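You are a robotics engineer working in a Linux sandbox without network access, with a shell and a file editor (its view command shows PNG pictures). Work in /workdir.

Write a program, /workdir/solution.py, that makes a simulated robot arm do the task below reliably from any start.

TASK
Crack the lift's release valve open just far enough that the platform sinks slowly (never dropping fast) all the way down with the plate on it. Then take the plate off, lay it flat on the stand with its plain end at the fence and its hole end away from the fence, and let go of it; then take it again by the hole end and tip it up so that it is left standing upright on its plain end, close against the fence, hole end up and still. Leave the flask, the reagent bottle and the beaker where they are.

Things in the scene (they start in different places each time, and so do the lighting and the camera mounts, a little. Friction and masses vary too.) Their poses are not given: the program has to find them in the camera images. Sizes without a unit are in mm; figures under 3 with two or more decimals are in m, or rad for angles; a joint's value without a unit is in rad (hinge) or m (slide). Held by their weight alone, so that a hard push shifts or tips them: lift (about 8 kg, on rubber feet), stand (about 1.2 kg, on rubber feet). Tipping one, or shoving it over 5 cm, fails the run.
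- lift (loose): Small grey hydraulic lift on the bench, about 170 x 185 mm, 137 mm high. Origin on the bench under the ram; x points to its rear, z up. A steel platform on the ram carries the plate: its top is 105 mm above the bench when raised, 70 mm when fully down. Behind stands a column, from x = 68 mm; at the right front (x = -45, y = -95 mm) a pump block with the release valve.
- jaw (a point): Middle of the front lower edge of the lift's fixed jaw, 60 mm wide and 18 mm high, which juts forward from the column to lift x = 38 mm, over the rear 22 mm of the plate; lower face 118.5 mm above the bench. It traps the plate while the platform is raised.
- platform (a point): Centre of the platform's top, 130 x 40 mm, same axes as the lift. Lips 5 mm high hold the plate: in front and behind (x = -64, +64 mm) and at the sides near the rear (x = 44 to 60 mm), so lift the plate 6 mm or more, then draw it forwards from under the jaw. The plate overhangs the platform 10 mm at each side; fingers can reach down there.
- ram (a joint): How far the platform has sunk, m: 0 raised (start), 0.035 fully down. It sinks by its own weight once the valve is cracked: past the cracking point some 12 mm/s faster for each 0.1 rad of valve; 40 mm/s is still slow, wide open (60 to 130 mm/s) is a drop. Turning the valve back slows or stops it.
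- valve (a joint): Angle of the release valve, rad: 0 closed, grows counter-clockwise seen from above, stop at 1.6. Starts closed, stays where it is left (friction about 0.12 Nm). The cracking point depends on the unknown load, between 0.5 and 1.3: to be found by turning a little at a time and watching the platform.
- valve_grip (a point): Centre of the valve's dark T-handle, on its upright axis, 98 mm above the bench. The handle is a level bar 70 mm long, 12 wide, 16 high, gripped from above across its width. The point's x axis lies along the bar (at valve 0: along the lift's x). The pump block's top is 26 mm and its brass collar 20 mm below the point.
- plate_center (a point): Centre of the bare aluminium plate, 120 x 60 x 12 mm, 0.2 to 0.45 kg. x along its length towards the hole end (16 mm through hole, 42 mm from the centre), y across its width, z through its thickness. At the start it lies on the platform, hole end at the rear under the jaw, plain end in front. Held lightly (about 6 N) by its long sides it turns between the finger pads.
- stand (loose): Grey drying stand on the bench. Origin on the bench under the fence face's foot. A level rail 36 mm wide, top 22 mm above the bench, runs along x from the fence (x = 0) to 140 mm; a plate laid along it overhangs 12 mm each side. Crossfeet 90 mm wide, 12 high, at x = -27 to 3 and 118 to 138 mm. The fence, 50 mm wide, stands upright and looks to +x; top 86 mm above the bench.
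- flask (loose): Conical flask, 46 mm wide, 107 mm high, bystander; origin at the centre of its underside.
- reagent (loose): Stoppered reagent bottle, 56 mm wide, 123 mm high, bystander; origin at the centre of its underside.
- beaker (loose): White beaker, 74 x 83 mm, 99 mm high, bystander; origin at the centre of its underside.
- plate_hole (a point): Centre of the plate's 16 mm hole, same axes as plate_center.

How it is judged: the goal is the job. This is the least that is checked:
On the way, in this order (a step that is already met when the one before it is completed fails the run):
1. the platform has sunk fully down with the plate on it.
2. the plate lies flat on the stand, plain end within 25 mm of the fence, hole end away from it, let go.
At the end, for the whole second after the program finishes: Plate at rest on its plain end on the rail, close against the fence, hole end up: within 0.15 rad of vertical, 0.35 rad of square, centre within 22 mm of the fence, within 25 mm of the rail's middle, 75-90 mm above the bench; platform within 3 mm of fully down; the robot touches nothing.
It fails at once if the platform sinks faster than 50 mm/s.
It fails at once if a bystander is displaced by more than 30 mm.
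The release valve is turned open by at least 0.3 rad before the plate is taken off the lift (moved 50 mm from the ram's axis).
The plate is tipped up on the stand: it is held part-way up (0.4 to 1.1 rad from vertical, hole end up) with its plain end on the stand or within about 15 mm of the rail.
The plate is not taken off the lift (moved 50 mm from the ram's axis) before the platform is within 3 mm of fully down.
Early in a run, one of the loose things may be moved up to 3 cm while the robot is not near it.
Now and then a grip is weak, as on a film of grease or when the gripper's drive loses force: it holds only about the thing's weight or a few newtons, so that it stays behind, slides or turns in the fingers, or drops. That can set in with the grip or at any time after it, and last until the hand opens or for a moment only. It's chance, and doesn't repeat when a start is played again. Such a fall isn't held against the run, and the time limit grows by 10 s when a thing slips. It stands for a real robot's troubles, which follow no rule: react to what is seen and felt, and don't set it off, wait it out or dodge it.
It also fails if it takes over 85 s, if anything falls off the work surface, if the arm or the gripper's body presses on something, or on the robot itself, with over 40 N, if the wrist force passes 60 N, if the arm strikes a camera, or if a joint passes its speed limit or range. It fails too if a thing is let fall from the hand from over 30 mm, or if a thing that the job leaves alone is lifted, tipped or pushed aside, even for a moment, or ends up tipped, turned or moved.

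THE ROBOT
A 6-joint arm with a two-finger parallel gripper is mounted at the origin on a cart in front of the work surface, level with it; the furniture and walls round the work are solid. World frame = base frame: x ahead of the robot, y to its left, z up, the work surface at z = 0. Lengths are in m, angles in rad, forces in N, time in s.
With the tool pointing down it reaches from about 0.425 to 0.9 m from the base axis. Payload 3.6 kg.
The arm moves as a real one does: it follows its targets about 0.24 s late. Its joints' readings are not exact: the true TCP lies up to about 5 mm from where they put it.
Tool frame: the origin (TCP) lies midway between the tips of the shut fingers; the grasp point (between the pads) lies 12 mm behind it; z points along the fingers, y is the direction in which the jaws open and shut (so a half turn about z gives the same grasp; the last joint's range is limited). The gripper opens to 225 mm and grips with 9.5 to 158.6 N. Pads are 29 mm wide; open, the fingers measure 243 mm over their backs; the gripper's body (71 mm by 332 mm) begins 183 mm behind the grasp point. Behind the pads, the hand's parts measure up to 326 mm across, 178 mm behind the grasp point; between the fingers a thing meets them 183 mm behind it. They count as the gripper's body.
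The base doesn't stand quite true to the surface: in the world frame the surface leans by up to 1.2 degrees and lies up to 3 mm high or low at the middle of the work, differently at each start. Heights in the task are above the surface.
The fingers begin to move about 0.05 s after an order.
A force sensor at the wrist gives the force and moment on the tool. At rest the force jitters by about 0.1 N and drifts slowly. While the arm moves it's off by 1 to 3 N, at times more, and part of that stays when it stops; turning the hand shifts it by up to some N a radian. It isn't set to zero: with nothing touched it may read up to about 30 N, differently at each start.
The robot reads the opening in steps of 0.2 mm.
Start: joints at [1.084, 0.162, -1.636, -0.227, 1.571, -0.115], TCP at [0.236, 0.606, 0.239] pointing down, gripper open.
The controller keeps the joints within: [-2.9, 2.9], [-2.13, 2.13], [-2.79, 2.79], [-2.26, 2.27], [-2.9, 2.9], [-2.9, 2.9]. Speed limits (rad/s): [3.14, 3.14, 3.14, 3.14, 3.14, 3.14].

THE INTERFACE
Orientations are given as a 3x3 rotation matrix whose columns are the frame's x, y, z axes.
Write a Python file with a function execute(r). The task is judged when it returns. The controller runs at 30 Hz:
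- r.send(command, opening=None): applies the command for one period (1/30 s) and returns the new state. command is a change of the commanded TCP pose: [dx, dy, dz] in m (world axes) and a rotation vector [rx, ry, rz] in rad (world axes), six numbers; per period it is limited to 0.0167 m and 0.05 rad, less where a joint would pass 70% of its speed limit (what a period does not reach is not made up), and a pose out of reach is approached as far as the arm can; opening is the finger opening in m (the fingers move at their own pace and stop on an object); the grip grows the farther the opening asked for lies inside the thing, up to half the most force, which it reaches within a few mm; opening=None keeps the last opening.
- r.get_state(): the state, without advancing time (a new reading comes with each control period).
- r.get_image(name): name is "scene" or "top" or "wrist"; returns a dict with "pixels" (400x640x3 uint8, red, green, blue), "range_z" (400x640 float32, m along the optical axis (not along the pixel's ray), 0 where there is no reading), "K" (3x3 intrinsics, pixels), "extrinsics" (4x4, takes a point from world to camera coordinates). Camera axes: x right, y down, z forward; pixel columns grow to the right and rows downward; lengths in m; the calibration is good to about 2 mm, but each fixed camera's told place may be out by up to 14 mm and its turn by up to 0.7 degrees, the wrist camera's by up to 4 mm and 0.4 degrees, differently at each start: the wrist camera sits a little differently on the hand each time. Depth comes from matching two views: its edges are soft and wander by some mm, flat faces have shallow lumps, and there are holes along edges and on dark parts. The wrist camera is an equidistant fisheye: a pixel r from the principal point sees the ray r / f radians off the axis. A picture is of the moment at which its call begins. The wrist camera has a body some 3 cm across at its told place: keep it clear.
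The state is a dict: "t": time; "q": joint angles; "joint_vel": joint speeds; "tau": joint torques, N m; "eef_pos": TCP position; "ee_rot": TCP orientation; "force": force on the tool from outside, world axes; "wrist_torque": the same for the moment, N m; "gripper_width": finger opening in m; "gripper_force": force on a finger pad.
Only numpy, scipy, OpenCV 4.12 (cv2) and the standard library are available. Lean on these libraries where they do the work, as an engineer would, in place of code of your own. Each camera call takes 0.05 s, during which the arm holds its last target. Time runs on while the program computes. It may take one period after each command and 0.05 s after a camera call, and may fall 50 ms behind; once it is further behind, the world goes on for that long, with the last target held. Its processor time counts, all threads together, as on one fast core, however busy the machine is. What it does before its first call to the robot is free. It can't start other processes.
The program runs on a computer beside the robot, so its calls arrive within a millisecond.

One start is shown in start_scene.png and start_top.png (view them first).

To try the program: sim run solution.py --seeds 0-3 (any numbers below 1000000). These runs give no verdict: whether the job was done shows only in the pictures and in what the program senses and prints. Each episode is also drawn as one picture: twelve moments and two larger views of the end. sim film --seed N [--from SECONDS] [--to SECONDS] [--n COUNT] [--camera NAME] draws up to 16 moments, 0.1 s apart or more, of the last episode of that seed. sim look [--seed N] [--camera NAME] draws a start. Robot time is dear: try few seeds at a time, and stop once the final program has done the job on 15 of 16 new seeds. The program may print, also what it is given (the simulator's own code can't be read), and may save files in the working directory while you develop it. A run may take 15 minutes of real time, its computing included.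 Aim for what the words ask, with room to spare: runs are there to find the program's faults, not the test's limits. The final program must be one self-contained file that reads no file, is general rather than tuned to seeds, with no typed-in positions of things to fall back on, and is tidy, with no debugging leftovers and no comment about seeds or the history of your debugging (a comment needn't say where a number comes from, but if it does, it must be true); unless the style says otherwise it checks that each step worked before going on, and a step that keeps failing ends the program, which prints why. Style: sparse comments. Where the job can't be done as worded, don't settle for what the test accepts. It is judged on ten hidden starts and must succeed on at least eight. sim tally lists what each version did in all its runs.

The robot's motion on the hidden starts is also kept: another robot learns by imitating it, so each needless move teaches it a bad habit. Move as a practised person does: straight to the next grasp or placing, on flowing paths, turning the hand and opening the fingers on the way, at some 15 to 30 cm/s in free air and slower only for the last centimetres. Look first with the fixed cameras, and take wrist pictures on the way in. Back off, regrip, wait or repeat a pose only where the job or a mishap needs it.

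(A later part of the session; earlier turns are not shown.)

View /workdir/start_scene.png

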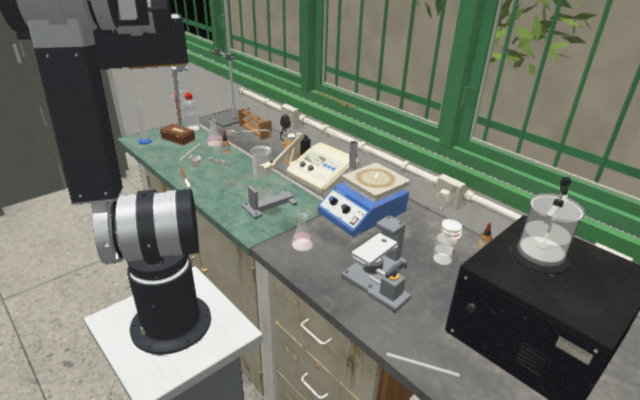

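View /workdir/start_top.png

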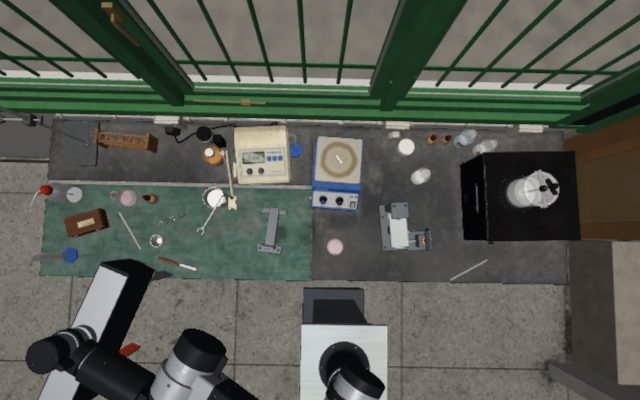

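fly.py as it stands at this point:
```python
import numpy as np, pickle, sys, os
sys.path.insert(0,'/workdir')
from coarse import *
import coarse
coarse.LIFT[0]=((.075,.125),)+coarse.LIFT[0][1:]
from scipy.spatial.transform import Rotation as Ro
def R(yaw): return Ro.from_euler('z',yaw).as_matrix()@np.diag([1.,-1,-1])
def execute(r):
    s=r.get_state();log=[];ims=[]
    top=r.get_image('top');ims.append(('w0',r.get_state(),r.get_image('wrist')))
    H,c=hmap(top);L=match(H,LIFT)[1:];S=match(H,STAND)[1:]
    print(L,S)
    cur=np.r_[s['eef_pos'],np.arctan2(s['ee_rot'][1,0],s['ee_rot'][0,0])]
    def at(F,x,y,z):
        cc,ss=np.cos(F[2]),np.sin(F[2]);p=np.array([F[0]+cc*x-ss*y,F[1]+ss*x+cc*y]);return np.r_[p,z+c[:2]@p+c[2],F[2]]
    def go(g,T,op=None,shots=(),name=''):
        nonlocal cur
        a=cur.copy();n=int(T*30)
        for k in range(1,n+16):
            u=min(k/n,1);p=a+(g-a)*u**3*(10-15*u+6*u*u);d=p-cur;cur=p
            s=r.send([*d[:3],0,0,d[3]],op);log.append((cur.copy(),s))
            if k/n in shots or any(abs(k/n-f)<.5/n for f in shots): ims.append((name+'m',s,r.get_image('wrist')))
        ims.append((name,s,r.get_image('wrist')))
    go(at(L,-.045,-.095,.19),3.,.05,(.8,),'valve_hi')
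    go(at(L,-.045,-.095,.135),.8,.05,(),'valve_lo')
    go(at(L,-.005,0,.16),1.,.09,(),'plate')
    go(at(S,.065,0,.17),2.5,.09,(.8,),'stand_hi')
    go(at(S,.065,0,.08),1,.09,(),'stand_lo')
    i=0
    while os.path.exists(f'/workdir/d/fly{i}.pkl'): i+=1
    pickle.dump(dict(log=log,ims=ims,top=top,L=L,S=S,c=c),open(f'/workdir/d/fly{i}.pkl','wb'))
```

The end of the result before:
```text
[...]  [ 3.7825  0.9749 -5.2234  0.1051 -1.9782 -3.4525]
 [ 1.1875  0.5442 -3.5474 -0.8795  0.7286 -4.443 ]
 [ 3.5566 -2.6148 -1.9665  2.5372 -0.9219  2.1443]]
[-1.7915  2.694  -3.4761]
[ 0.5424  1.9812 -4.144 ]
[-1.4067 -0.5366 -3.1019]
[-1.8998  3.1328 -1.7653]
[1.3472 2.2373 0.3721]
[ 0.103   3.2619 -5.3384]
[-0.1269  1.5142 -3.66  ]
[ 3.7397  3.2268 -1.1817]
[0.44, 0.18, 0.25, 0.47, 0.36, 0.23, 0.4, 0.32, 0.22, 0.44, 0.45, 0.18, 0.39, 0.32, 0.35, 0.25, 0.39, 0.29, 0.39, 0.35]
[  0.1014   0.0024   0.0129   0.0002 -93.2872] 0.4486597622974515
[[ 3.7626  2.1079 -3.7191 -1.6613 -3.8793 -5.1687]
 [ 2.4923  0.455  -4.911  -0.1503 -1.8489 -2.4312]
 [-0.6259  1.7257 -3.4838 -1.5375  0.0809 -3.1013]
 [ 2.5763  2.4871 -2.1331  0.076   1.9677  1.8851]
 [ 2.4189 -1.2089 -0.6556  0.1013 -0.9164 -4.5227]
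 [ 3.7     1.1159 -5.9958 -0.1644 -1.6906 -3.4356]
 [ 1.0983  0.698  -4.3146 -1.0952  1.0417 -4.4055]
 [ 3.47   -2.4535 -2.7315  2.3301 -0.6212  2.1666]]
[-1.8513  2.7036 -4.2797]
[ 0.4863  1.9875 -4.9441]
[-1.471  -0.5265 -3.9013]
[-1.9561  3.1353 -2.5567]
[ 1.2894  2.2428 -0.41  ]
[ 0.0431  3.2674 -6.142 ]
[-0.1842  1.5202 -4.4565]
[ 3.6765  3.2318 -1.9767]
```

```bash
cd /workdir; cat > p1.py <<'E'
"""Release the lift, lay its plate on the stand and tip the plate upright against the fence."""
import cv2
import numpy as np
from scipy.optimize import least_squares
from scipy.spatial.transform import Rotation

cv2.setNumThreads(1)

MM = 0.001
PERIOD = 1 / 30
FLIP = np.diag([1.0, -1.0, -1.0])  # tool frame <-> hand frame, whose z points up the fingers

PLATE_LENGTH, PLATE_WIDTH, PLATE_THICK = 0.120, 0.060, 0.012
PLATE_TOP_DOWN = 0.082
RAIL_TOP = 0.022
VALVE = (-0.045, -0.095, 0.098)

# Level faces as (x0, x1, y0, y1, height), mm.
LIFT_FACES = [(38, 94, -30, 30, 136.5), (-68, -22, -119, -71, 72), (-73, 96, -52, 52, 18)]
STAND_FACES = [(0, 140, -18, 18, 22), (118, 138, -45, 45, 12), (-27, 3, -45, 45, 12), (-8, 0, -25, 25, 86)]
PLATE_FACES = [(-60, 60, -30, 30, 6)]

# Height-map templates as (lowest, highest, weight, boxes), mm.
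LIFT_TEMPLATE = [
    (74, 125, 1.0, [(-56, 32, -26, 26)]),
    (129, 145, 1.0, [(42, 90, -26, 26)]),
    (62, 112, 1.0, [(-65, -25, -116, -74)]),
    (-10, 30, 0.7, [(-70, 90, 40, 56), (0, 90, -110, -60)])]
STAND_TEMPLATE = [
    (16, 28, 1.0, [(8, 138, -15, 15)]),
    (-6, 6, 1.0, [(12, 112, 24, 44), (12, 112, -44, -24), (146, 162, -45, 45)]),
    (7, 17, 0.5, [(120, 136, 22, 43), (120, 136, -43, -22)]),
    (35, 95, 0.3, [(-9, 0, -22, 22)])]


class Failure(Exception):
    pass


def frame(x=0.0, y=0.0, z=0.0, yaw=0.0, pitch=0.0):
    T = np.eye(4)
    T[:3, :3] = Rotation.from_euler("ZY", [yaw, pitch]).as_matrix()
    T[:3, 3] = x, y, z
    return T


def apply(T, points):
    points = np.asarray(points)
    return np.einsum("ij,...j->...i", T[:3, :3].astype(points.dtype), points) + T[:3, 3].astype(points.dtype)


def relative(A, B):
    return np.linalg.inv(A) @ B


def yaw_of(T):
    return np.arctan2(T[1, 0], T[0, 0])


def rise_of(T):
    """Angle by which the frame's x axis points above the level."""
    return np.arcsin(np.clip(T[2, 0], -1, 1))


def hand_of(state):
    T = np.eye(4)
    T[:3, :3] = np.asarray(state["ee_rot"]) @ FLIP
    T[:3, 3] = state["eef_pos"]
    return T


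def grid(x0, x1, y0, y1, step):
    xs = np.linspace(x0, x1, max(2, round((x1 - x0) / step) + 1))
    ys = np.linspace(y0, y1, max(2, round((y1 - y0) / step) + 1))
    return np.stack(np.meshgrid(xs, ys), -1).reshape(-1, 2)


def fisheye_pixels(K, points):
    radius = np.hypot(points[..., 0], points[..., 1]) + 1e-9
    scale = K[0, 0] * np.arctan2(radius, points[..., 2]) / radius
    return points[..., :2] * scale[..., None] + K[:2, 2]


def pixel_rays(image, fisheye):
    K = image["K"]
    v, u = np.indices(image["range_z"].shape, dtype=np.float32)
    x, y = (u - float(K[0, 2])) / float(K[0, 0]), (v - float(K[1, 2])) / float(K[1, 1])
    if fisheye:
        angle = np.hypot(x, y) + 1e-6
        scale = np.tan(np.minimum(angle, 1.5)) / angle
        x, y = x * scale, y * scale
    return cv2.merge([x, y, np.ones_like(x)])


class Picture:
    """An image with a world point for each pixel (NaN where there is no depth)."""

    def __init__(self, image, rays, mount=np.eye(4)):
        self.K, self.pixels = image["K"], image["pixels"]
        self.to_camera = mount @ image["extrinsics"]
        self.depth = np.where(image["range_z"] > 0, image["range_z"], np.float32("nan"))
        self.cloud = cv2.transform(rays * cv2.merge([self.depth] * 3), np.linalg.inv(self.to_camera)[:3])

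    def points(self, T, stride):
        local = cv2.transform(self.cloud[::stride, ::stride], np.linalg.inv(T)[:3]).reshape(-1, 3)
        return local[np.isfinite(local[:, 2])]

    def sample(self, layer, T, points):
        """A wrist-image layer's values where the given points of frame T appear."""
        uv = np.rint(fisheye_pixels(self.K, apply(self.to_camera @ T, points))).astype(int)
        return layer[np.clip(uv[..., 1], 0, layer.shape[0] - 1), np.clip(uv[..., 0], 0, layer.shape[1] - 1)]

    def seen(self, T, points):
        """What the wrist camera sees in the direction of the given points, in frame T."""
        return apply(np.linalg.inv(T), self.sample(self.cloud, T, points))


def calibrate_mount(image, state):
    """Correction of the wrist camera's told pose, from the outlines of the two red pads."""
    K, to_camera = image["K"], image["extrinsics"] @ hand_of(state)
    pads = []
    for side in (-1, 1):
        y = side * (state["gripper_width"] / 2 + np.array([0.0002, 0.0026]))
        corners = apply(to_camera, [(a, b, c) for a in (-0.0129, 0.0129) for b in y for c in PAD_SPAN])
        uv = fisheye_pixels(K, corners)
        (u0, v0), (u1, v1) = (uv.min(0) - 15).astype(int), (uv.max(0) + 15).astype(int)
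        window = image["pixels"][v0:v1, u0:u1].astype(np.float32)
        redness = window[..., 0] - window[..., 1]
        red = (window[..., 0] > 2 * window[..., 1]) & (redness > 40)
        if red.sum() < 300:
            raise Failure("the wrist camera does not show the finger pads")
        mask = cv2.resize(redness, None, fx=4, fy=4) > np.median(redness[red]) / 2
        contours = cv2.findContours(mask.astype(np.uint8), cv2.RETR_EXTERNAL, cv2.CHAIN_APPROX_NONE)[0]
        outline = (max(contours, key=cv2.contourArea)[::8, 0] + 0.5) / 4 - 0.5 + (u0, v0)
        pads.append((corners, cv2.convexHull(uv.astype(np.float32), returnPoints=False)[:, 0], outline))

    def mount(x):
        T = np.eye(4)
        T[:3, :3], T[:3, 3] = cv2.Rodrigues(x[3:] * 0.004)[0], x[:3] * 0.002
        return T

    def misfit(x):
        errors = [0.7 * x]
        for corners, hull, outline in pads:
            polygon = fisheye_pixels(K, apply(mount(x), corners[hull]))
            normals = (np.roll(polygon, -1, 0) - polygon)[:, ::-1] * (1, -1)
            normals /= np.linalg.norm(normals, axis=1, keepdims=True)
            normals *= np.sign(((polygon - polygon.mean(0)) * normals).sum(1, keepdims=True))
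            errors.append(((outline[:, None] - polygon) * normals).sum(2).max(1))
        return np.concatenate(errors)

    return mount(least_squares(misfit, np.zeros(6), loss="soft_l1", f_scale=0.5, ftol=1e-4, max_nfev=15).x)


PAD_SPAN = (0.003, 0.1044)


def fit_plane(T, points, tolerances):
    """Frame T laid onto the plane that the points (in T) form near its z = 0; also the inliers."""
    A = np.c_[points[:, :2], np.ones(len(points))].astype(float)
    plane = np.zeros(3)
    for tolerance in tolerances:
        inliers = np.abs(points[:, 2] - (A * plane).sum(1)) < tolerance
        if inliers.sum() < 20:
            return T, inliers
        plane = cv2.solve(A[inliers], points[inliers, 2:].astype(float), flags=cv2.DECOMP_NORMAL | cv2.DECOMP_SVD)[1][:, 0]
    z = np.array([-plane[0], -plane[1], 1.0])
    x = np.array([1.0, 0.0, plane[0]])
    step = frame(z=plane[2])
    step[:3, :3] = np.stack([v / np.linalg.norm(v) for v in (x, np.cross(z, x), z)], 1)
    return T @ step, inliers


def on_bench(picture, T, radius=0.22):
    points = picture.points(T, 5)
    points = points[np.hypot(points[:, 0], points[:, 1]) < radius]
    return fit_plane(T, points, (0.03, 0.015, 0.008, 0.004, 0.0025))[0]


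def match(points, template, half_x, half_y, yaws):
    """Best (score, pose) of a height-map template, its origin within +-half_x, +-half_y."""
    cell, border = 0.004, 45
    nx, ny = 2 * round(half_x / cell) + 1, 2 * round(half_y / cell) + 1
    heights = np.full((nx + 2 * border, ny + 2 * border), -1, np.float32)
    ij = np.rint(points[:, :2] / cell).astype(int) + (nx // 2 + border, ny // 2 + border)
    inside = ((ij >= 0) & (ij < heights.shape)).all(1) & (points[:, 2] < 0.15)
    np.maximum.at(heights, tuple(ij[inside].T), points[inside, 2])
    heights = np.where(heights < -0.5, cv2.medianBlur(heights, 3), heights)
    layers = [(((heights > low * MM) & (heights < high * MM)).astype(np.uint8), weight,
               np.vstack([grid(*box, 11) for box in boxes]) * MM / cell) for low, high, weight, boxes in template]
    best = (-1.0, None)
    for yaw in yaws:
        score = np.zeros((nx, ny), np.float32)
        for mask, weight, probes in layers:
            hits = np.zeros((nx, ny), np.uint8)
            for i, j in np.rint(probes @ frame(yaw=yaw)[:2, :2].T).astype(int) + border:
                hits += mask[i:i + nx, j:j + ny]
            score += hits * np.float32(weight / len(probes))
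        i, j = np.unravel_index(score.argmax(), score.shape)
        if score[i, j] > best[0]:
            best = (score[i, j], frame((i - nx // 2) * cell, (j - ny // 2) * cell, yaw=yaw))
    return best[0] / sum(layer[1] for layer in layers), best[1]


def edge_probes(faces):
    """Points along the faces' edges, and their outward normals."""
    points, normals = [], []
    for x0, x1, y0, y1, z in faces:
        for x in np.arange(x0 + 4, x1 - 3, 3):
            points += [(x, y0, z), (x, y1, z)]
            normals += [(0, -1, 0), (0, 1, 0)]
        for y in np.arange(y0 + 4, y1 - 3, 3):
            points += [(x0, y, z), (x1, y, z)]
            normals += [(-1, 0, 0), (1, 0, 0)]
    return np.array(points) * MM, np.array(normals, float)


def fit_edges(picture, T, faces):
    """Slide and turn T in its plane onto the faces' visible edges; also the number that fit."""
    points, normals = edge_probes(faces)
    for reach in (0.012, 0.006, 0.005):
        offsets = np.linspace(-reach, reach, 25)
        above = picture.seen(T, points[:, None] + offsets[:, None] * normals[:, None])[..., 2] - points[:, 2:]
        on, unknown = np.abs(above) < 0.004, np.isnan(above)
        usable = on[:, 0] & (above[:, -1] < -0.004) & ~(above > 0.006).any(1) & (unknown.sum(1) < 12)
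        if usable.sum() < 8:
            return T, 0
        found = ((on.sum(1) + 0.5 * unknown.sum(1) - 0.5) * (offsets[1] - offsets[0]) - reach)[usable]
        p, n = points[usable], normals[usable]
        # Unknowns: x, y, yaw and the amount by which soft depth edges swell a face.
        A = np.c_[n[:, :2], p[:, 0] * n[:, 1] - p[:, 1] * n[:, 0], np.ones(len(p))]
        prior = np.diag([0.3, 0.3, 0.03, 3.0])
        weights = np.ones(len(p))
        for _ in range(5):
            x = np.linalg.lstsq(np.r_[A * weights[:, None], prior], np.r_[found * weights, np.zeros(4)], rcond=None)[0]
            errors = found - A @ x
            weights = 1 / np.sqrt(1 + (errors / 0.001) ** 2)
        T = T @ frame(x[0], x[1], yaw=x[2])
    global DBG; DBG=(p,n,errors,x)
    return T, int((np.abs(errors) < 0.002).sum())


def fit_plate(picture, guess):
    """The plate's pose near a guess of it, or None."""
    T = guess @ frame(z=PLATE_THICK / 2)
    probes = np.c_[grid(-0.05, 0.05, -0.018, 0.018, 0.003), np.zeros(34 * 13)]
    for tolerances in ((0.016, 0.008, 0.004, 0.002), (0.004, 0.002)):
        points = picture.seen(T, probes)
        points = points[np.isfinite(points[:, 2])]
        T, inliers = fit_plane(T, points, tolerances)
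    if inliers.sum() < 0.3 * len(probes):
        return None
    T, support = fit_edges(picture, T @ frame(z=-PLATE_THICK / 2), PLATE_FACES)
    return T if support >= 20 else None


def locate(picture, guess, template, faces):
    """Pose of the lift or the stand within 6 cm of a guess, or None."""
    T = on_bench(picture, guess)
    score, step = match(picture.points(T, 2), template, 0.06, 0.06, np.linspace(-0.3, 0.3, 11))
    T, support = fit_edges(picture, T @ step, faces)
    return T if score > 0.5 and support >= 40 else None
E
cat > t1.py <<'E'
from p1 import *
import p1,pickle,time
np.set_printoptions(precision=4,suppress=True,linewidth=160)
def sh(T): return None if T is None else np.r_[T[:3,3]*1000,yaw_of(T)*1000,T[:2,2]*1000].round(1)
def edges():
    p,n,e,x=p1.DBG;o={}
    for a,b,c in zip(p,n,e):o.setdefault((round(a[2]*1000),('x','y')[int(abs(b[1]))]+'%d'%round(1000*a[int(abs(b[1]))])),[]).append(c*1000)
    print('      bias %.1f'%(x[3]*1000),' '.join('%s:%s %.1f(%d)'%(*k,np.median(v),len(v)) for k,v in o.items()))
for i in range(2):
    d=pickle.load(open(f'd/fly{i}.pkl','rb'));t=time.time()
    top=Picture(d['top'],pixel_rays(d['top'],False));B=on_bench(top,frame(.55,0),.5);pts=top.points(B,1)
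    Y=np.arange(-.8,.81,.1);a=match(pts,LIFT_TEMPLATE,.22,.5,Y);b=match(pts,STAND_TEMPLATE,.22,.5,Y);L=B@a[1];S=B@b[1]
    print(a[0],sh(L),b[0],sh(S),time.time()-t);t=time.time()
    _,s,im=d['ims'][0];M=calibrate_mount(im,s);rays=pixel_rays(im,True);print(M[:3,3],time.time()-t)
    for n,s,im in d['ims'][1:]:
        t=time.time();pic=Picture(im,rays,M)
        T=locate(pic,L,LIFT_TEMPLATE,LIFT_FACES);print(n,'L',sh(T),round(time.time()-t,3))
        if T is not None:
            if 'stand' not in n:edges()
            P=fit_plate(pic,T@frame(z=.076));print('   P',sh(relative(T,P)) if P is not None else None)
        T=locate(pic,S,STAND_TEMPLATE,STAND_FACES);print('   S',sh(T))
        if T is not None and 'stand' in n:edges()
E
python3 t1.py
```

```text
0.87008166 [ 506.  -204.     5.8 -200.     2.1  -11.5] 0.7954213 [478.  316.   11.9  -0.    2.1 -11.5] 0.14636445045471191
[ 0.0035  0.0017 -0.0008] 0.04305315017700195
valve_him L [ 498.9 -201.6   -4.1 -181.1    1.2  -17.6] 0.035
      bias -1.0 136:y-30 -1.7(17) 136:y30 0.7(16) 136:x38 0.2(18) 136:x94 0.4(17) 72:y-71 1.3(13) 72:y-119 -2.7(3) 72:x-68 -0.6(8) 72:x-22 0.1(7) 18:y52 -1.6(54) 18:x-73 0.5(14) 18:x96 2.4(5)
   P [  1.5   0.4  76.3 -10.1  -0.    1.1]
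   S [469.8 308.3   4.6  86.7   1.7 -17.9]
valve_hi L [ 501.4 -201.2   -2.8 -186.9    0.   -17. ] 0.035
      bias -1.6 136:y-30 1.7(17) 136:y30 -0.4(17) 136:x38 0.5(18) 136:x94 -0.0(17) 72:y-119 -1.5(13) 72:y-71 -0.3(13) 72:x-68 -0.3(8) 72:x-22 0.7(9) 18:y52 -0.7(23) 18:y-52 -1.2(32) 18:x96 1.0(6) 18:x-73 4.3(7)
   P [ 0.1 -0.1 76.4 -9.5 -1.7 -0.9]
   S [473.4 289.6   5.4 107.6  -0.  -16.7]
valve_lo L [ 501.1 -201.3   -2.6 -189.6    0.1  -17.3] 0.039
      bias -1.3 136:y-30 1.4(17) 136:y30 -0.9(17) 136:x38 0.5(18) 136:x94 0.1(18) 72:y-119 -2.6(13) 72:y-71 -0.3(13) 72:x-22 1.6(8) 72:x-68 -0.5(5) 18:y52 -2.2(4) 18:y-52 -1.2(32) 18:x96 -0.0(6) 18:x-73 2.3(8)
   P [ 1.  -0.4 76.4 -1.5 -2.4 -0.5]
   S [472.8 290.5   5.6  99.8  -0.6 -16.8]
plate L [ 500.5 -201.6   -3.3 -187.3    0.9  -17.3] 0.03
      bias -1.4 136:y-30 -0.4(17) 136:y30 0.3(16) 136:x38 0.4(18) 136:x94 -0.1(17) 72:y-119 -2.4(8) 72:y-71 1.9(13) 72:x-68 -0.5(7) 72:x-22 -0.1(7) 18:y52 -0.6(54) 18:y-52 -3.3(11) 18:x-73 2.1(6) 18:x96 0.7(6)
   P [ -1.   -0.1  76.4 -11.8  -3.    9.1]
   S [472.8 291.1   5.3  88.1   3.5 -17.4]
stand_him L [ 497.7 -200.3   -5.  -177.4    3.9  -15.5] 0.03
   P [ 0.2  0.3 76.3  2.7  2.4 -7.3]
   S [470.  291.8   2.9  90.4   4.8 -16.7]
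      bias -0.3 22:y-18 -0.3(45) 22:y18 -0.4(44) 22:x140 -0.5(10) 12:y-45 -0.3(13) 12:y45 0.0(10) 12:x118 -0.3(15) 12:x138 -0.3(15) 12:x-27 -0.4(7) 12:x3 1.3(13) 86:y-25 -1.1(1) 86:y25 -0.8(1) 86:x-8 1.3(15) 86:x0 0.9(15)
stand_hi L [ 496.7 -200.1   -5.  -181.9    5.6  -15.7] 0.029
   P [ 1.6  0.3 76.3 14.5 -0.6 -0.1]
   S [469.9 291.7   2.7  91.7   4.8 -15.6]
      bias -0.3 22:y18 0.0(45) 22:y-18 -0.2(29) 22:x140 -0.7(10) 12:y-45 1.1(5) 12:y45 0.1(13) 12:x118 -0.8(15) 12:x138 -0.3(14) 12:x-27 -0.2(6) 12:x3 1.0(6) 86:y25 -0.3(1) 86:x-8 0.8(9) 86:x0 1.0(8)
stand_lo L None 0.028
   S [470.3 290.7   3.   93.8   5.7 -15.9]
      bias -0.1 22:y18 -0.1(44) 22:y-18 -0.1(24) 22:x140 -0.5(10) 12:y-45 -0.9(5) 12:y45 -0.6(13) 12:x118 0.3(16) 12:x138 -0.5(16) 12:x3 0.8(8) 12:x-27 -2.2(5) 86:y25 -0.1(1) 86:x-8 1.0(4) 86:x0 1.6(9)
0.81263125 [446.1 304.   -4.2 100.   19.9  -7.9] 0.82362634 [ 490.  -156.    -8.7   -0.    19.9   -7.9] 0.11674833297729492
[-0.0001  0.0012 -0.0005] 0.029931068420410156
valve_him L [443.7 283.1   0.1 190.1  20.9  -1.4] 0.037
      bias -1.7 136:y-30 0.3(17) 136:y30 -0.4(17) 136:x38 0.6(18) 136:x94 0.1(18) 72:y-71 1.6(13) 72:y-119 -1.5(11) 72:x-22 1.0(9) 72:x-68 -0.6(7) 18:y52 -1.4(43) 18:y-52 -1.0(31) 18:x-73 2.0(8) 18:x96 1.7(5)
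   P [  0.2  -0.   76.3 -20.    0.7  -3.8]
   S [ 491.5 -166.1   -1.4  -34.5   20.8   -2.1]
valve_hi L [444.4 283.7   0.4 185.1  20.8  -1.8] 0.031
      bias -1.4 136:y-30 1.8(16) 136:y30 -1.2(17) 136:x38 0.3(18) 136:x94 -0.0(18) 72:y-119 -2.3(13) 72:y-71 -1.3(13) 72:x-68 -0.7(5) 72:x-22 1.5(10) 18:y-52 -0.9(31) 18:x-73 1.2(7) 18:x96 1.9(7)
   P [ 0.1 -0.9 76.2 -6.2 -6.4  5.2]
   S [ 514.6 -176.3   -1.7  -34.4   20.1   -1.8]
valve_lo L [444.4 283.4   0.4 183.2  20.6  -1.9] 0.032
      bias -1.4 136:y-30 2.2(16) 136:y30 -1.6(17) 136:x38 0.4(17) 136:x94 -0.0(18) 72:y-71 -0.6(13) 72:y-119 -1.5(11) 72:x-22 1.7(9) 72:x-68 -1.3(4) 18:y-52 -1.2(32) 18:x-73 2.9(5) 18:x96 1.2(7)
   P [ 0.7 -0.7 76.3 -0.9 -1.4 -4.4]
   S [ 514.6 -176.6   -1.7  -32.7   20.2   -2.1]
plate L [444.6 283.    0.4 191.6  20.5  -1.8] 0.031
      bias -1.7 136:y-30 0.3(17) 136:y30 0.2(17) 136:x38 0.2(18) 136:x94 0.3(18) 72:y-119 -3.0(10) 72:y-71 1.9(8) 72:x-68 0.5(4) 72:x-22 1.1(7) 18:y52 -1.4(51) 18:y-52 -1.2(30) 18:x96 0.3(4) 18:x-73 0.2(4)
   P [ -0.4  -0.1  76.3 -11.    1.5   6. ]
   S [ 514.7 -175.5   -1.5  -36.1   20.6   -1.9]
stand_him L [447.7 281.    2.3 187.6  20.5  -3.6] 0.029
   P [ -1.2   0.9  76.3 -23.7  12.3  16.8]
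   S [ 516.8 -177.    -0.3  -35.6   18.1   -3.3]
      bias -0.4 22:y-18 -0.2(45) 22:y18 -0.2(45) 22:x140 -1.4(10) 12:y-45 0.2(9) 12:y45 0.3(13) 12:x118 0.2(15) 12:x138 -0.5(15) 12:x3 0.3(11) 12:x-27 -0.7(1) 86:y-25 -2.3(1) 86:x-8 -0.0(13) 86:x0 1.1(15)
stand_hi L None 0.027
   S [ 517.6 -177.3    0.1  -37.1   18.    -2.9]
      bias -0.2 22:y-18 -0.0(45) 22:y18 -0.4(45) 22:x140 -0.7(10) 12:y-45 -0.4(5) 12:y45 0.4(13) 12:x118 0.3(16) 12:x138 0.5(15) 12:x-27 -0.1(4) 12:x3 0.9(9) 86:y25 -1.1(1) 86:x-8 0.7(15) 86:x0 2.0(14)
stand_lo L None 0.027
   S [ 517.3 -178.3    0.3  -29.8   17.8   -3.2]
      bias -0.4 22:y18 0.2(45) 22:y-18 0.2(43) 22:x140 -1.5(10) 12:y-45 -1.5(5) 12:y45 -1.1(13) 12:x118 -0.2(16) 12:x138 -0.3(15) 12:x3 1.4(8) 12:x-27 -1.0(4) 86:y25 -0.7(1) 86:x-8 1.7(15) 86:x0 2.2(15)
```

```bash
cd /workdir; python3 - <<'E'
s=open('p1.py').read()
a=s.index("    for reach in (0.012");b=s.index("        p, n = points[usable]")
s=s[:a]+'''    for reach in (0.012, 0.006, 0.006):
        offsets = np.linspace(-reach, reach, 25)
        above = picture.seen(T, points[:, None] + offsets[:, None] * normals[:, None])[..., 2] - points[:, 2:]
        half_drop, unknown = above[:, -1:] / 2, np.isnan(above).sum(1)
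        usable = (np.abs(above[:, 0]) < 0.004) & (half_drop[:, 0] < -0.003) & ~(above > 0.006).any(1) & (unknown < 12)
        if usable.sum() < 8:
            return T, 0
        found = ((above > half_drop).sum(1) + unknown / 2 - 0.5) * (offsets[1] - offsets[0]) - reach
        # Where the side wall shows, the half-way drop appears outside the edge.
        sight = np.linalg.inv(picture.to_camera @ T)[:3, 3] - points
        found = (found + half_drop[:, 0] * np.maximum((sight * normals).sum(1) / sight[:, 2], 0))[usable]
'''+s[b:]
s=s.replace("(-73, 96, -52, 52, 18)","(-75, 98, -52, 52, 18)")
open('p1.py','w').write(s)
E
python3 t1.py
```

```text
0.87008166 [ 506.  -204.     5.8 -200.     2.1  -11.5] 0.7954213 [478.  316.   11.9  -0.    2.1 -11.5] 0.14740490913391113
[ 0.0035  0.0017 -0.0008] 0.041980743408203125
valve_him L [ 499.9 -202.3   -4.1 -191.7    1.2  -17.6] 0.039
      bias -1.0 136:y-30 -0.8(17) 136:y30 -0.4(17) 136:x38 -1.7(18) 136:x94 0.0(17) 72:y-71 0.3(12) 72:x-68 1.5(8) 72:x-22 0.6(7) 18:y52 -0.2(56) 18:x-75 0.9(14) 18:x98 -0.5(6)
   P [-6.1 -1.  76.3 -4.   1.9 -3.9]
   S [470.1 310.2   4.6  95.1   1.7 -17.9]
valve_hi L [ 501.  -200.8   -2.8 -183.     0.   -17. ] 0.036
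      bias -1.0 136:y-30 -0.1(15) 136:y30 -0.3(17) 136:x38 0.0(18) 136:x94 0.7(17) 72:y-119 -0.2(13) 72:y-71 -0.2(13) 72:x-68 0.4(8) 72:x-22 0.2(9) 18:y52 -1.2(17) 18:y-52 -0.4(33) 18:x-75 1.6(8) 18:x98 0.2(6)
   P [-2.6  0.8 76.4 -5.4 -1.8  1.1]
   S [473.3 294.    5.5  95.6  -0.  -16.7]
valve_lo L [ 501.4 -200.5   -2.6 -194.4    0.1  -17.3] 0.03
      bias -0.9 136:y-30 -0.7(17) 136:y30 -0.3(17) 136:x38 0.7(18) 136:x94 0.6(18) 72:y-119 -0.4(13) 72:y-71 -0.7(13) 72:x-68 0.1(7) 72:x-22 1.0(9) 18:y52 -3.8(2) 18:y-52 -0.1(34) 18:x-75 -0.4(7) 18:x98 -0.9(6)
   P [-5.5  0.1 76.3  7.6 -1.8 -2.7]
   S [473.5 294.4   5.6  93.4  -0.6 -16.8]
plate L [ 500.3 -201.9   -3.3 -187.6    0.9  -17.3] 0.032
      bias -0.7 136:y-30 -0.1(17) 136:y30 0.5(17) 136:x38 0.5(18) 136:x94 0.8(18) 72:y-71 -0.3(13) 72:y-119 -2.1(2) 72:x-68 -0.2(8) 72:x-22 -0.7(7) 18:y52 -0.4(56) 18:y-52 -2.8(11) 18:x-75 -0.6(6) 18:x98 -0.6(6)
   P [ -2.9   0.4  76.4 -14.9  -0.5   6.8]
   S [472.5 294.4   5.4  85.1   3.5 -17.4]
stand_him L [ 497.  -204.9   -5.1 -196.3    3.9  -15.5] 0.031
   P [-1.5  0.8 76.3 12.4  1.9 -9.6]
   S [469.6 291.8   2.9  92.    4.8 -16.7]
      bias -0.1 22:y-18 -0.3(45) 22:y18 -0.3(44) 22:x140 0.3(10) 12:y-45 -0.5(13) 12:y45 0.2(9) 12:x118 0.2(15) 12:x138 0.8(14) 12:x-27 0.2(7) 12:x3 -0.1(13) 86:y-25 -2.0(1) 86:y25 0.2(1) 86:x-8 2.0(15) 86:x0 0.4(15)
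stand_hi L [ 496.5 -207.    -5.1 -200.3    5.6  -15.7] 0.028
   P [-0.5  3.2 76.3 15.9 -0.7  4.5]
   S [469.5 292.    2.7  88.2   4.8 -15.6]
      bias -0.2 22:y18 0.2(45) 22:y-18 0.0(30) 22:x140 -0.2(10) 12:y-45 1.1(5) 12:y45 -0.0(13) 12:x118 -0.8(15) 12:x138 -0.3(15) 12:x-27 -0.6(6) 12:x3 0.7(6) 86:y25 -1.6(1) 86:x-8 2.2(10) 86:x0 -0.5(10)
stand_lo L None 0.027
   S [469.9 290.7   3.   92.    5.7 -15.9]
      bias -0.2 22:y18 0.2(45) 22:y-18 -0.1(23) 22:x140 -0.1(10) 12:y-45 -0.1(5) 12:y45 -0.0(13) 12:x118 -0.0(15) 12:x138 0.1(15) 12:x3 -0.3(5) 12:x-27 -1.6(5) 86:y25 -0.7(1) 86:x-8 1.9(1) 86:x0 -0.1(9)
0.81263125 [446.1 304.   -4.2 100.   19.9  -7.9] 0.82362634 [ 490.  -156.    -8.7   -0.    19.9   -7.9] 0.11194229125976562
[-0.0001  0.0012 -0.0005] 0.027578353881835938
valve_him L [444.2 283.4   0.1 185.4  20.9  -1.4] 0.028
      bias -1.2 136:y-30 0.9(17) 136:y30 0.5(17) 136:x38 0.2(18) 136:x94 0.4(18) 72:y-119 -0.5(13) 72:y-71 0.6(13) 72:x-22 0.7(9) 72:x-68 0.8(8) 18:y52 -1.6(43) 18:y-52 -1.0(33) 18:x-75 0.5(8) 18:x98 -1.0(5)
   P [ -3.8  -0.2  76.1 -19.2   0.2   1.3]
   S [ 491.7 -169.    -1.4  -30.5   20.8   -2.1]
valve_hi L [444.6 284.3   0.4 182.9  20.8  -1.8] 0.028
      bias -1.1 136:y-30 -0.4(17) 136:y30 -1.0(17) 136:x38 0.3(18) 136:x94 0.3(18) 72:y-119 -0.6(13) 72:y-71 -0.7(13) 72:x-22 0.8(10) 72:x-68 0.8(4) 18:y-52 -0.4(33) 18:x-75 -0.2(8) 18:x98 -0.7(7)
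   P [-5.1  0.8 76.2 -7.  -2.8  3.3]
   S [ 515.3 -178.1   -1.8  -35.3   20.1   -1.8]
valve_lo L [444.6 284.2   0.4 186.1  20.6  -1.9] 0.03
      bias -1.1 136:y-30 -1.3(16) 136:y30 -1.7(17) 136:x38 0.2(17) 136:x94 0.4(18) 72:y-71 -0.2(13) 72:y-119 -0.2(10) 72:x-22 0.8(10) 72:x-68 0.3(5) 18:y-52 -0.5(33) 18:x-75 1.3(5) 18:x98 -0.7(7)
   P [-5.3  0.9 76.2  3.6  0.2 -0.2]
   S [ 515.2 -178.9   -1.8  -30.9   20.2   -2.1]
plate L [444.4 283.1   0.4 183.6  20.5  -1.8] 0.028
      bias -1.3 136:y-30 1.0(17) 136:y30 1.1(17) 136:x38 0.9(18) 136:x94 0.6(17) 72:y-119 -1.5(9) 72:y-71 0.9(7) 72:x-22 0.7(7) 72:x-68 1.0(4) 18:y52 -1.4(55) 18:y-52 -1.5(34) 18:x98 -0.6(4) 18:x-75 -1.3(4)
   P [-1.9 -0.2 76.3 -4.9  0.2 10.4]
   S [ 515.3 -179.2   -1.6  -30.    20.6   -1.9]
stand_him L [446.  286.8   2.4 179.5  20.5  -3.6] 0.026
   P [-0.8 -1.6 76.3 17.2 15.3  3.8]
   S [ 516.5 -177.    -0.3  -38.2   18.1   -3.3]
      bias -0.2 22:y-18 0.0(45) 22:y18 0.1(44) 22:x140 -0.5(10) 12:y-45 -0.0(8) 12:y45 -0.5(11) 12:x118 -0.4(15) 12:x138 -0.0(15) 12:x3 0.4(10) 12:x-27 -1.0(1) 86:y-25 -1.4(1) 86:x-8 0.7(13) 86:x0 0.3(14)
stand_hi L None 0.026
   S [ 517.5 -177.5    0.1  -34.2   18.    -2.9]
      bias 0.1 22:y-18 0.1(45) 22:y18 0.2(44) 22:x140 -1.0(10) 12:y-45 1.0(5) 12:y45 0.1(13) 12:x118 -0.3(15) 12:x138 0.2(16) 12:x-27 -0.8(5) 12:x3 0.1(9) 86:y25 -0.1(1) 86:x-8 1.7(14) 86:x0 -0.2(15)
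stand_lo L None 0.025
   S [ 516.9 -178.3    0.3  -29.2   17.8   -3.2]
      bias -0.2 22:y18 -0.1(45) 22:y-18 -0.1(44) 22:x140 -0.5(10) 12:y-45 -1.5(5) 12:y45 -0.5(13) 12:x118 -0.2(16) 12:x138 -0.0(16) 12:x3 0.6(6) 12:x-27 -1.6(4) 86:y25 -0.0(1) 86:x-8 2.4(15) 86:x0 0.4(15)
```

```bash
cd /workdir; python3 - <<'E'
s=open('p1.py').read()
s=s.replace("def fit_edges(picture, T, faces):","def fit_edges(picture, T, faces, deepest=1.0):")
s=s.replace("half_drop, unknown = above[:, -1:] / 2, np.isnan","half_drop, unknown = np.maximum(above[:, -1:] / 2, -deepest), np.isnan")
s=s.replace("PLATE_FACES)\n    return T if support","PLATE_FACES, deepest=0.004)\n    return T if support")
s=s.replace("    global DBG; DBG=(p,n,errors,x)\n","")
s=s.replace("\nPAD_SPAN = (0.003, 0.1044)\n\n","").replace("VALVE = (","PAD_SPAN = (0.003, 0.1044)\nVALVE = (")
s=s.replace("(-75, 98, -52, 52, 18)","(-75, 98, -51, 51, 18)").replace("(-8, 0, -25, 25, 86)","(-10, 0, -25, 25, 86)")
open('p1.py','w').write(s)
E
cat > p2.py <<'E'


def pose_vector(T):
    """Hand pose as x, y, z, yaw and the two components of its tilt."""
    axis = np.cross((0, 0, 1), T[:3, 2])
    tilt = axis / np.sinc(np.arcsin(min(np.linalg.norm(axis), 1)) / np.pi)
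    return np.r_[T[:3, 3], yaw_of(cv2.Rodrigues(-tilt)[0] @ T[:3, :3]), tilt[:2]]


def pose_matrix(v):
    T = frame(*v[:4])
    T[:3, :3] = cv2.Rodrigues(np.r_[v[4:], 0])[0] @ T[:3, :3]
    return T


def progress(t, duration):
    """Share of a stroke done at time t: cosine ramps either side of a steady speed."""
    ramp = min(duration / 2, 0.5)

    def ramped(u):
        u = max(u, 0)
        return u - ramp / 2 if u > ramp else (u - ramp / np.pi * np.sin(np.pi * u / ramp)) / 2

    return (ramped(t) - ramped(t - duration + ramp)) / (duration - ramp)


class Arm:
    """Drives the hand along a sum of overlapping strokes, which blend into one flowing path."""

    def __init__(self, robot):
        self.robot = robot
        self.state = robot.get_state()
        self.sent = hand_of(self.state)
        self.base = pose_vector(self.sent)
        self.strokes = []
        self.clock = 0.0
        self.opening = None

    @property
    def hand(self):
        return hand_of(self.state)

    @property
    def goal(self):
        return pose_matrix(self.base + sum(path(1.0) for _, _, path in self.strokes))

    @property
    def time_left(self):
        return max([start + duration - self.clock for start, duration, _ in self.strokes], default=0.0)

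    def trace(self, path, duration, delay=0.0):
        self.strokes.append((self.clock + delay, duration, path))

    def move(self, target, duration=None, delay=0.0):
        step = pose_vector(target) - pose_vector(self.goal)
        if duration is None:
            cruise = max(np.linalg.norm(step[:3]) / FREE_SPEED, np.linalg.norm(step[3:]) / TURN_SPEED)
            duration = cruise + 0.5 if cruise > 0.5 else max(np.sqrt(2 * cruise), 0.3)
        self.trace(lambda share: share * step, duration, delay)
        return duration

    def halt(self, pose=None):
        self.base, self.strokes = pose_vector(self.sent if pose is None else pose), []

    def tick(self):
        self.clock += min(self.robot.get_state()["t"] - self.state["t"], 0.06) + PERIOD
        self.base = self.base + sum(path(1.0) for start, duration, path in self.strokes if start + duration <= self.clock)
        self.strokes = [stroke for stroke in self.strokes if stroke[0] + stroke[1] > self.clock]
        target = pose_matrix(self.base + sum(path(progress(self.clock - start, duration))
                                             for start, duration, path in self.strokes))
        shift = target[:3, 3] - self.sent[:3, 3]
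        turn = cv2.Rodrigues(target[:3, :3] @ self.sent[:3, :3].T)[0][:, 0]
        share = 1 / max(1, np.linalg.norm(shift) / 0.014, np.linalg.norm(turn) / 0.046)
        self.sent[:3, 3] += share * shift
        self.sent[:3, :3] = Rotation.from_rotvec(share * turn).as_matrix() @ self.sent[:3, :3]
        self.state = self.robot.send(share * np.r_[shift, turn], self.opening)

    def run(self, time_left=0.0, until=lambda: False):
        """Carry on until the strokes have this long to go; True if `until` came true first."""
        while self.time_left > time_left:
            self.tick()
            if until():
                return True
        return False

    def wait(self, seconds, until=lambda: False):
        end = self.clock + seconds
        while self.clock < end:
            self.tick()
            if until():
                return True
        return False

    def arrive(self, tolerance=0.001):
        """Finish the strokes and let the hand catch up; make up any travel the controller dropped."""
        def error():
            return np.linalg.norm(self.hand[:3, 3] - self.sent[:3, 3])

        self.run()
        if self.wait(0.8, lambda: error() < tolerance) or error() < 0.003:
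            return
        target, self.sent = self.goal, self.hand
        self.halt()
        self.move(target)
        self.run()
        if not self.wait(0.8, lambda: error() < 0.003):
            raise Failure("the hand does not reach its target")

    def force(self):
        return np.asarray(self.state["force"])


FREE_SPEED, TURN_SPEED = 0.28, 1.1
PLATE_OPENING, VALVE_OPENING = 0.082, 0.044
CRACK_RANGE = (0.5, 1.3)
CARRY_HEIGHT = 0.156
LAY_GAP, UPRIGHT_GAP = 0.004, 0.001
TIP_DEPTH = 0.011  # fingertips below the plate's mid-plane
PIVOT = 0.105  # from the plain end to where the plate is held for tipping
LIGHT_GRIP = 6.0


class Job:
    def __init__(self, robot):
        self.robot = robot
        self.arm = Arm(robot)

    def look(self):
        self.hand_at_picture = hand_of(self.robot.get_state())
        picture = Picture(self.robot.get_image("wrist"), self.rays, self.mount)
        self.arm.tick()
        return picture

    def survey(self):
        image = self.robot.get_image("top")
        top = Picture(image, pixel_rays(image, False))
        self.bench = on_bench(top, frame(x=0.55), radius=0.5)
        points = top.points(self.bench, 1)
        poses = []
        for name, template in (("lift", LIFT_TEMPLATE), ("stand", STAND_TEMPLATE)):
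            score, pose = match(points, template, 0.24, 0.5, np.linspace(-0.8, 0.8, 17))
            if score < 0.55:
                raise Failure(f"the {name} is not in the top picture")
            poses.append(self.bench @ pose)
        self.lift, self.stand = poses
        image = self.robot.get_image("wrist")
        self.rays, self.mount = pixel_rays(image, True), calibrate_mount(image, self.arm.state)

    def sight_lift(self):
        for _ in range(3):
            picture = self.look()
            pose = locate(picture, self.lift, LIFT_TEMPLATE, LIFT_FACES)
            if pose is not None:
                self.lift = pose
                return picture
            self.arm.wait(0.1)
        raise Failure("the wrist camera does not find the lift")

    def sight_stand(self, picture):
        pose = locate(picture, self.stand, STAND_TEMPLATE, STAND_FACES)
        if pose is not None:
            self.stand = pose
        return pose is not None

    def close(self, width, squeeze):
        """Shut the fingers on a thing of this width; True if they hold it."""
        arm = self.arm
        arm.opening = width - squeeze
        arm.wait(0.9, lambda: arm.state["gripper_force"] > 15)
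        arm.wait(0.08)
        return abs(arm.state["gripper_width"] - width) < 0.005 and arm.state["gripper_force"] > 15

    def open(self, opening):
        arm = self.arm
        arm.opening = opening
        clear = min(arm.state["gripper_width"] + 0.01, opening - 0.002)
        if not arm.wait(1.5, lambda: arm.state["gripper_width"] > clear):
            raise Failure("the fingers do not open")

    def at_valve(self, angle, above=0.0):
        return self.lift @ frame(VALVE[0], VALVE[1], VALVE[2] - 0.009 + above, angle)

    def reach_valve(self):
        arm = self.arm
        arm.opening = VALVE_OPENING
        arm.move(self.at_valve(0, 0.09))
        arm.run(time_left=0.55)
        self.sight_lift()
        arm.move(self.at_valve(0, 0.09), 0.5)
        arm.move(self.at_valve(0, 0.035), 0.7, delay=0.2)
        arm.run(time_left=0.35)
        self.sight_lift()
        arm.move(self.at_valve(0, 0.035), 0.35)
        arm.move(self.at_valve(0), 0.7, delay=0.1)
        arm.arrive(0.002)

    def plate_top(self):
        """Height of the plate's top on the lift, measured against the jaw."""
        picture = self.look()
        levels = []
        for x0, x1, z in ((-0.03, 0.025, 0.1), (0.048, 0.066, 0.1365)):
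            probes = grid(x0, x1, -0.012, 0.012, 0.002)
            seen = picture.seen(self.lift, np.c_[probes, np.full(len(probes), z)])[:, 2]
            seen = seen[np.abs(seen - z) < 0.025]
            if len(seen) < 30:
                raise Failure("the plate on the lift is out of sight")
            levels.append(np.median(seen))
        return levels[0] - levels[1] + 0.1365

    def grip_valve(self):
        for _ in range(3):
            if self.close(0.012, 0.004):
                return self.arm.state["gripper_width"]
            self.open(0.03)
        raise Failure("the valve handle cannot be gripped")

    def lower_platform(self):
        """Turn the valve a little at a time, and only while the platform is not seen sinking."""
        arm = self.arm
        bar = self.grip_valve()
        down_already = self.plate_top() < PLATE_TOP_DOWN + 0.002
        if down_already:
            print("The platform went down with the valve shut, so the cracking point cannot be seen: "
                  "opening to the top of its range.")
        angle, heights, regrips = CRACK_RANGE[0] - 0.06, [], 0
        arm.move(self.at_valve(angle), 0.8)
        arm.run(time_left=0.3)
        deadline = arm.clock + 25
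        while arm.clock < deadline:
            began = arm.clock
            heights = heights[-2:] + [(began, self.plate_top())]
            (t0, h0), (t1, h1) = heights[0], heights[-1]
            speed = (h0 - h1) / max(t1 - t0, 0.1)
            down = h1 < PLATE_TOP_DOWN + 0.002
            lag = (arm.state["gripper_width"] - bar) / 0.029
            if lag > 0.08:
                regrips += 1
                if regrips > 3:
                    raise Failure("the valve handle keeps slipping in the fingers")
                angle = yaw_of(relative(self.lift, arm.hand)) - lag
                arm.halt()
                arm.move(self.at_valve(angle), 0.4)
                self.open(0.035)
                arm.run()
                self.grip_valve()
                continue
            if down and speed < 0.003 and (angle >= CRACK_RANGE[1] or not down_already):
                return angle
            if speed > 0.032:
                angle -= 0.04
            elif speed < 0.004 and angle < 1.5:
                angle += 0.04
            arm.move(self.at_valve(angle), 0.4)
            arm.wait(began + 0.19 - arm.clock)
        raise Failure("the platform does not go down")

    def reach_plate_from_valve(self, angle):
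        arm = self.arm
        arm.run()
        arm.wait(0.15)
        self.open(VALVE_OPENING)
        arm.move(self.at_valve(angle, 0.04), 0.5)
        arm.run(time_left=0.15)
        plate = self.lift @ frame(z=PLATE_TOP_DOWN - PLATE_THICK / 2)
        arm.move(plate @ frame(z=0.045))
        arm.run(time_left=1.0)
        arm.opening = PLATE_OPENING
        arm.run(time_left=0.15)
        return fit_plate(self.look(), plate)

    def plate_in_hand(self, picture, guess):
        plate = fit_plate(picture, self.hand_at_picture @ guess)
        return None if plate is None else relative(self.hand_at_picture, plate)

    def dropped(self):
        return self.arm.state["gripper_width"] < PLATE_WIDTH - 0.003

    def touch_down(self, travel):
        """Lower the hand until the load is felt to rest; True if it did."""
        arm = self.arm
        free = arm.force()[2]
        arm.move(frame(z=-travel) @ arm.goal, travel / 0.012 + 0.3)
        landed = arm.run(until=lambda: arm.force()[2] - free > 3)
        arm.halt(arm.hand)
        return landed

    def lay(self, plate):
        arm = self.arm
        held = frame(z=TIP_DEPTH)
        arm.move(plate @ frame(z=-TIP_DEPTH), 0.8)
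        arm.arrive(0.0015)
        if not self.close(PLATE_WIDTH, 0.006):
            raise Failure("grip")
        arm.move(frame(z=0.018) @ arm.goal, 0.5)
        arm.move(arm.goal @ frame(x=-0.04), 0.6, delay=0.3)
        arm.run(time_left=0.25)
        held = self.plate_in_hand(self.look(), held)
        print("held", pose_vector(held))
        arm.move(frame(z=CARRY_HEIGHT - 0.094) @ arm.goal, 0.6)
        arm.run(time_left=0.3)

        def over_stand(gap, height):
            return self.stand @ frame(x=PLATE_LENGTH / 2 + gap, z=height) @ np.linalg.inv(held)

        flat = RAIL_TOP + PLATE_THICK / 2
        arm.move(over_stand(0.014, CARRY_HEIGHT))
        arm.run(time_left=0.75)
        print("stand", self.sight_stand(self.look()), pose_vector(self.stand))
        arm.move(over_stand(0.014, CARRY_HEIGHT), 0.6)
        arm.run(time_left=0.3)
        arm.move(over_stand(0.014, flat + 0.02), 0.9)
        arm.run(time_left=0.3)
        picture = self.look()
        held = self.plate_in_hand(picture, held)
        print("held", pose_vector(held))
        stand, support = fit_edges(picture, on_bench(picture, self.stand), STAND_FACES)
        print("stand", support, pose_vector(relative(self.stand, stand)))
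        arm.move(over_stand(LAY_GAP, flat + 0.003), 0.6)
        arm.arrive(0.002)
        print("touch", self.touch_down(0.012), pose_vector(relative(self.stand, arm.hand @ held)))
        self.open(PLATE_OPENING)
        return arm.hand @ held

    def hold_lightly(self):
        arm = self.arm
        arm.opening += np.clip(arm.state["gripper_force"] - LIGHT_GRIP, -4, 10) * 4e-6

    def tip_up(self, plate):
        arm = self.arm
        arm.move(plate @ frame(x=PIVOT - PLATE_LENGTH / 2, z=-TIP_DEPTH), 0.7)
        arm.run(time_left=0.15)
        picture = self.look()
        plate = fit_plate(picture, plate)
        old = self.stand
        self.sight_stand(picture)
        print("laid", pose_vector(relative(self.stand, plate)), pose_vector(relative(old, self.stand)))
        arm.move(plate @ frame(x=PIVOT - PLATE_LENGTH / 2, z=-TIP_DEPTH), 0.3)
        arm.opening = PLATE_WIDTH + 0.002
        arm.arrive()
        while arm.state["gripper_force"] < 2 and arm.opening > PLATE_WIDTH - 0.004:
            arm.opening -= 0.0001
            arm.tick()
        arm.wait(0.3, self.hold_lightly)
        start = relative(self.stand, plate)
        gap = start[0, 3] - PLATE_LENGTH / 2
        origin = pose_vector(arm.goal)

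        def arc(share):
            angle = share * np.pi / 2
            x = gap + share * (UPRIGHT_GAP - gap) + PLATE_THICK / 2 * np.sin(angle) + PIVOT * np.cos(angle)
            z = RAIL_TOP + PLATE_THICK / 2 * np.cos(angle) + PIVOT * np.sin(angle)
            return pose_vector(self.stand @ frame(x, start[1, 3] * (1 - share), z - TIP_DEPTH))

        arm.trace(lambda share: arc(share) - arc(0), 2.5)
        while arm.time_left > 0:
            arm.wait(0.25, self.hold_lightly)
            self.look()
        arm.wait(0.4, self.hold_lightly)
        self.look()
        self.open(PLATE_OPENING)
        arm.move(frame(z=0.06) @ arm.goal)
        arm.arrive()
        self.look()

    def run(self):
        self.survey()
        self.reach_valve()
        angle = self.lower_platform()
        plate = self.reach_plate_from_valve(angle)
        plate = self.lay(plate)
        self.tip_up(plate)


def execute(r):
    try:
        Job(r).run()
    except Failure as reason:
        print("Stopped:", reason)
E
cat > rec.py <<'E'

import pickle as _pk, os as _os, zlib as _z, traceback as _tb
np.set_printoptions(precision=4,suppress=True,linewidth=160)
_execute=execute
class _R:
    def __init__(s,r): s.r=r;s.log=[];s.ims=[];s.job=None
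    def get_state(s): return s.r.get_state()
    def send(s,c,o=None):
        st=s.r.send(c,o);s.log.append((st,np.array(c),o));return st
    def get_image(s,n):
        st=s.r.get_state();im=s.r.get_image(n);s.ims.append((n,st,im));return im
_I=Job.__init__
def _init(self,robot): robot.job=self;_I(self,robot)
Job.__init__=_init
def execute(r):
    R=_R(r)
    try:_execute(R)
    except Exception:print(_tb.format_exc())
    tag='%d'%(abs(R.ims[0][1]['force'][0])*1000);j=R.job
    print('tag',tag,'t',r.get_state()['t'])
    _pk.dump(dict(log=R.log,ims=R.ims,stand=j.stand,lift=j.lift,mount=j.mount),open(f'/workdir/d/run_{tag}.pkl','wb'))
E
cat p1.py p2.py rec.py > dev.py; sim run dev.py --seeds 0
```

```text
seed 0: stopped at 27.28 s: the program stopped with an error, or used up its computing time (27.28 s)
  peaks (forces smoothed over 0.04 s; joint_speed as a share of its limit): {'wrist_N': 16.85, 'joint_speed': 0.4}
  printed:
    Traceback (most recent call last):
      File "/workdir/dev.py", line 661, in execute
        _pk.dump(dict(log=R.log,ims=R.ims,stand=j.stand,lift=j.lift,mount=j.mount),open(f'/workdir/d/run_{tag}.pkl','wb'))
        ~~~~~~~~^^^^^^^^^^^^^^^^^^^^^^^^^^^^^^^^^^^^^^^^^^^^^^^^^^^^^^^^^^^^^^^^^^^^^^^^^^^^^^^^^^^^^^^^^^^^^^^^^^^^^^^^^^
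    OSError: [Errno 27] File too large
    The platform went down with the valve shut, so the cracking point cannot be seen: opening to the top of its range.
    held [ 0.0007  0.0001  0.0105  0.0016 -0.0037  0.0037]
    stand True [0.4705 0.2922 0.0037 0.091  0.0171 0.0041]
    held [ 0.0005  0.0003  0.0105  0.0048 -0.0084  0.0038]
    stand 40 [-0.0012 -0.0018 -0.0004  0.0097 -0.0008  0.0022]
    touch True [ 0.0643  0.0002  0.0286 -0.     -0.0001 -0.0012]
    laid [ 0.0651  0.0005  0.0287 -0.0085  0.0024  0.0015] [ 0.  0. -0. -0.  0.  0.]
    tag 5542 t 27.2833
seed 0 drawn, picture: /workdir/pics/film_12_0.png
1 run
```

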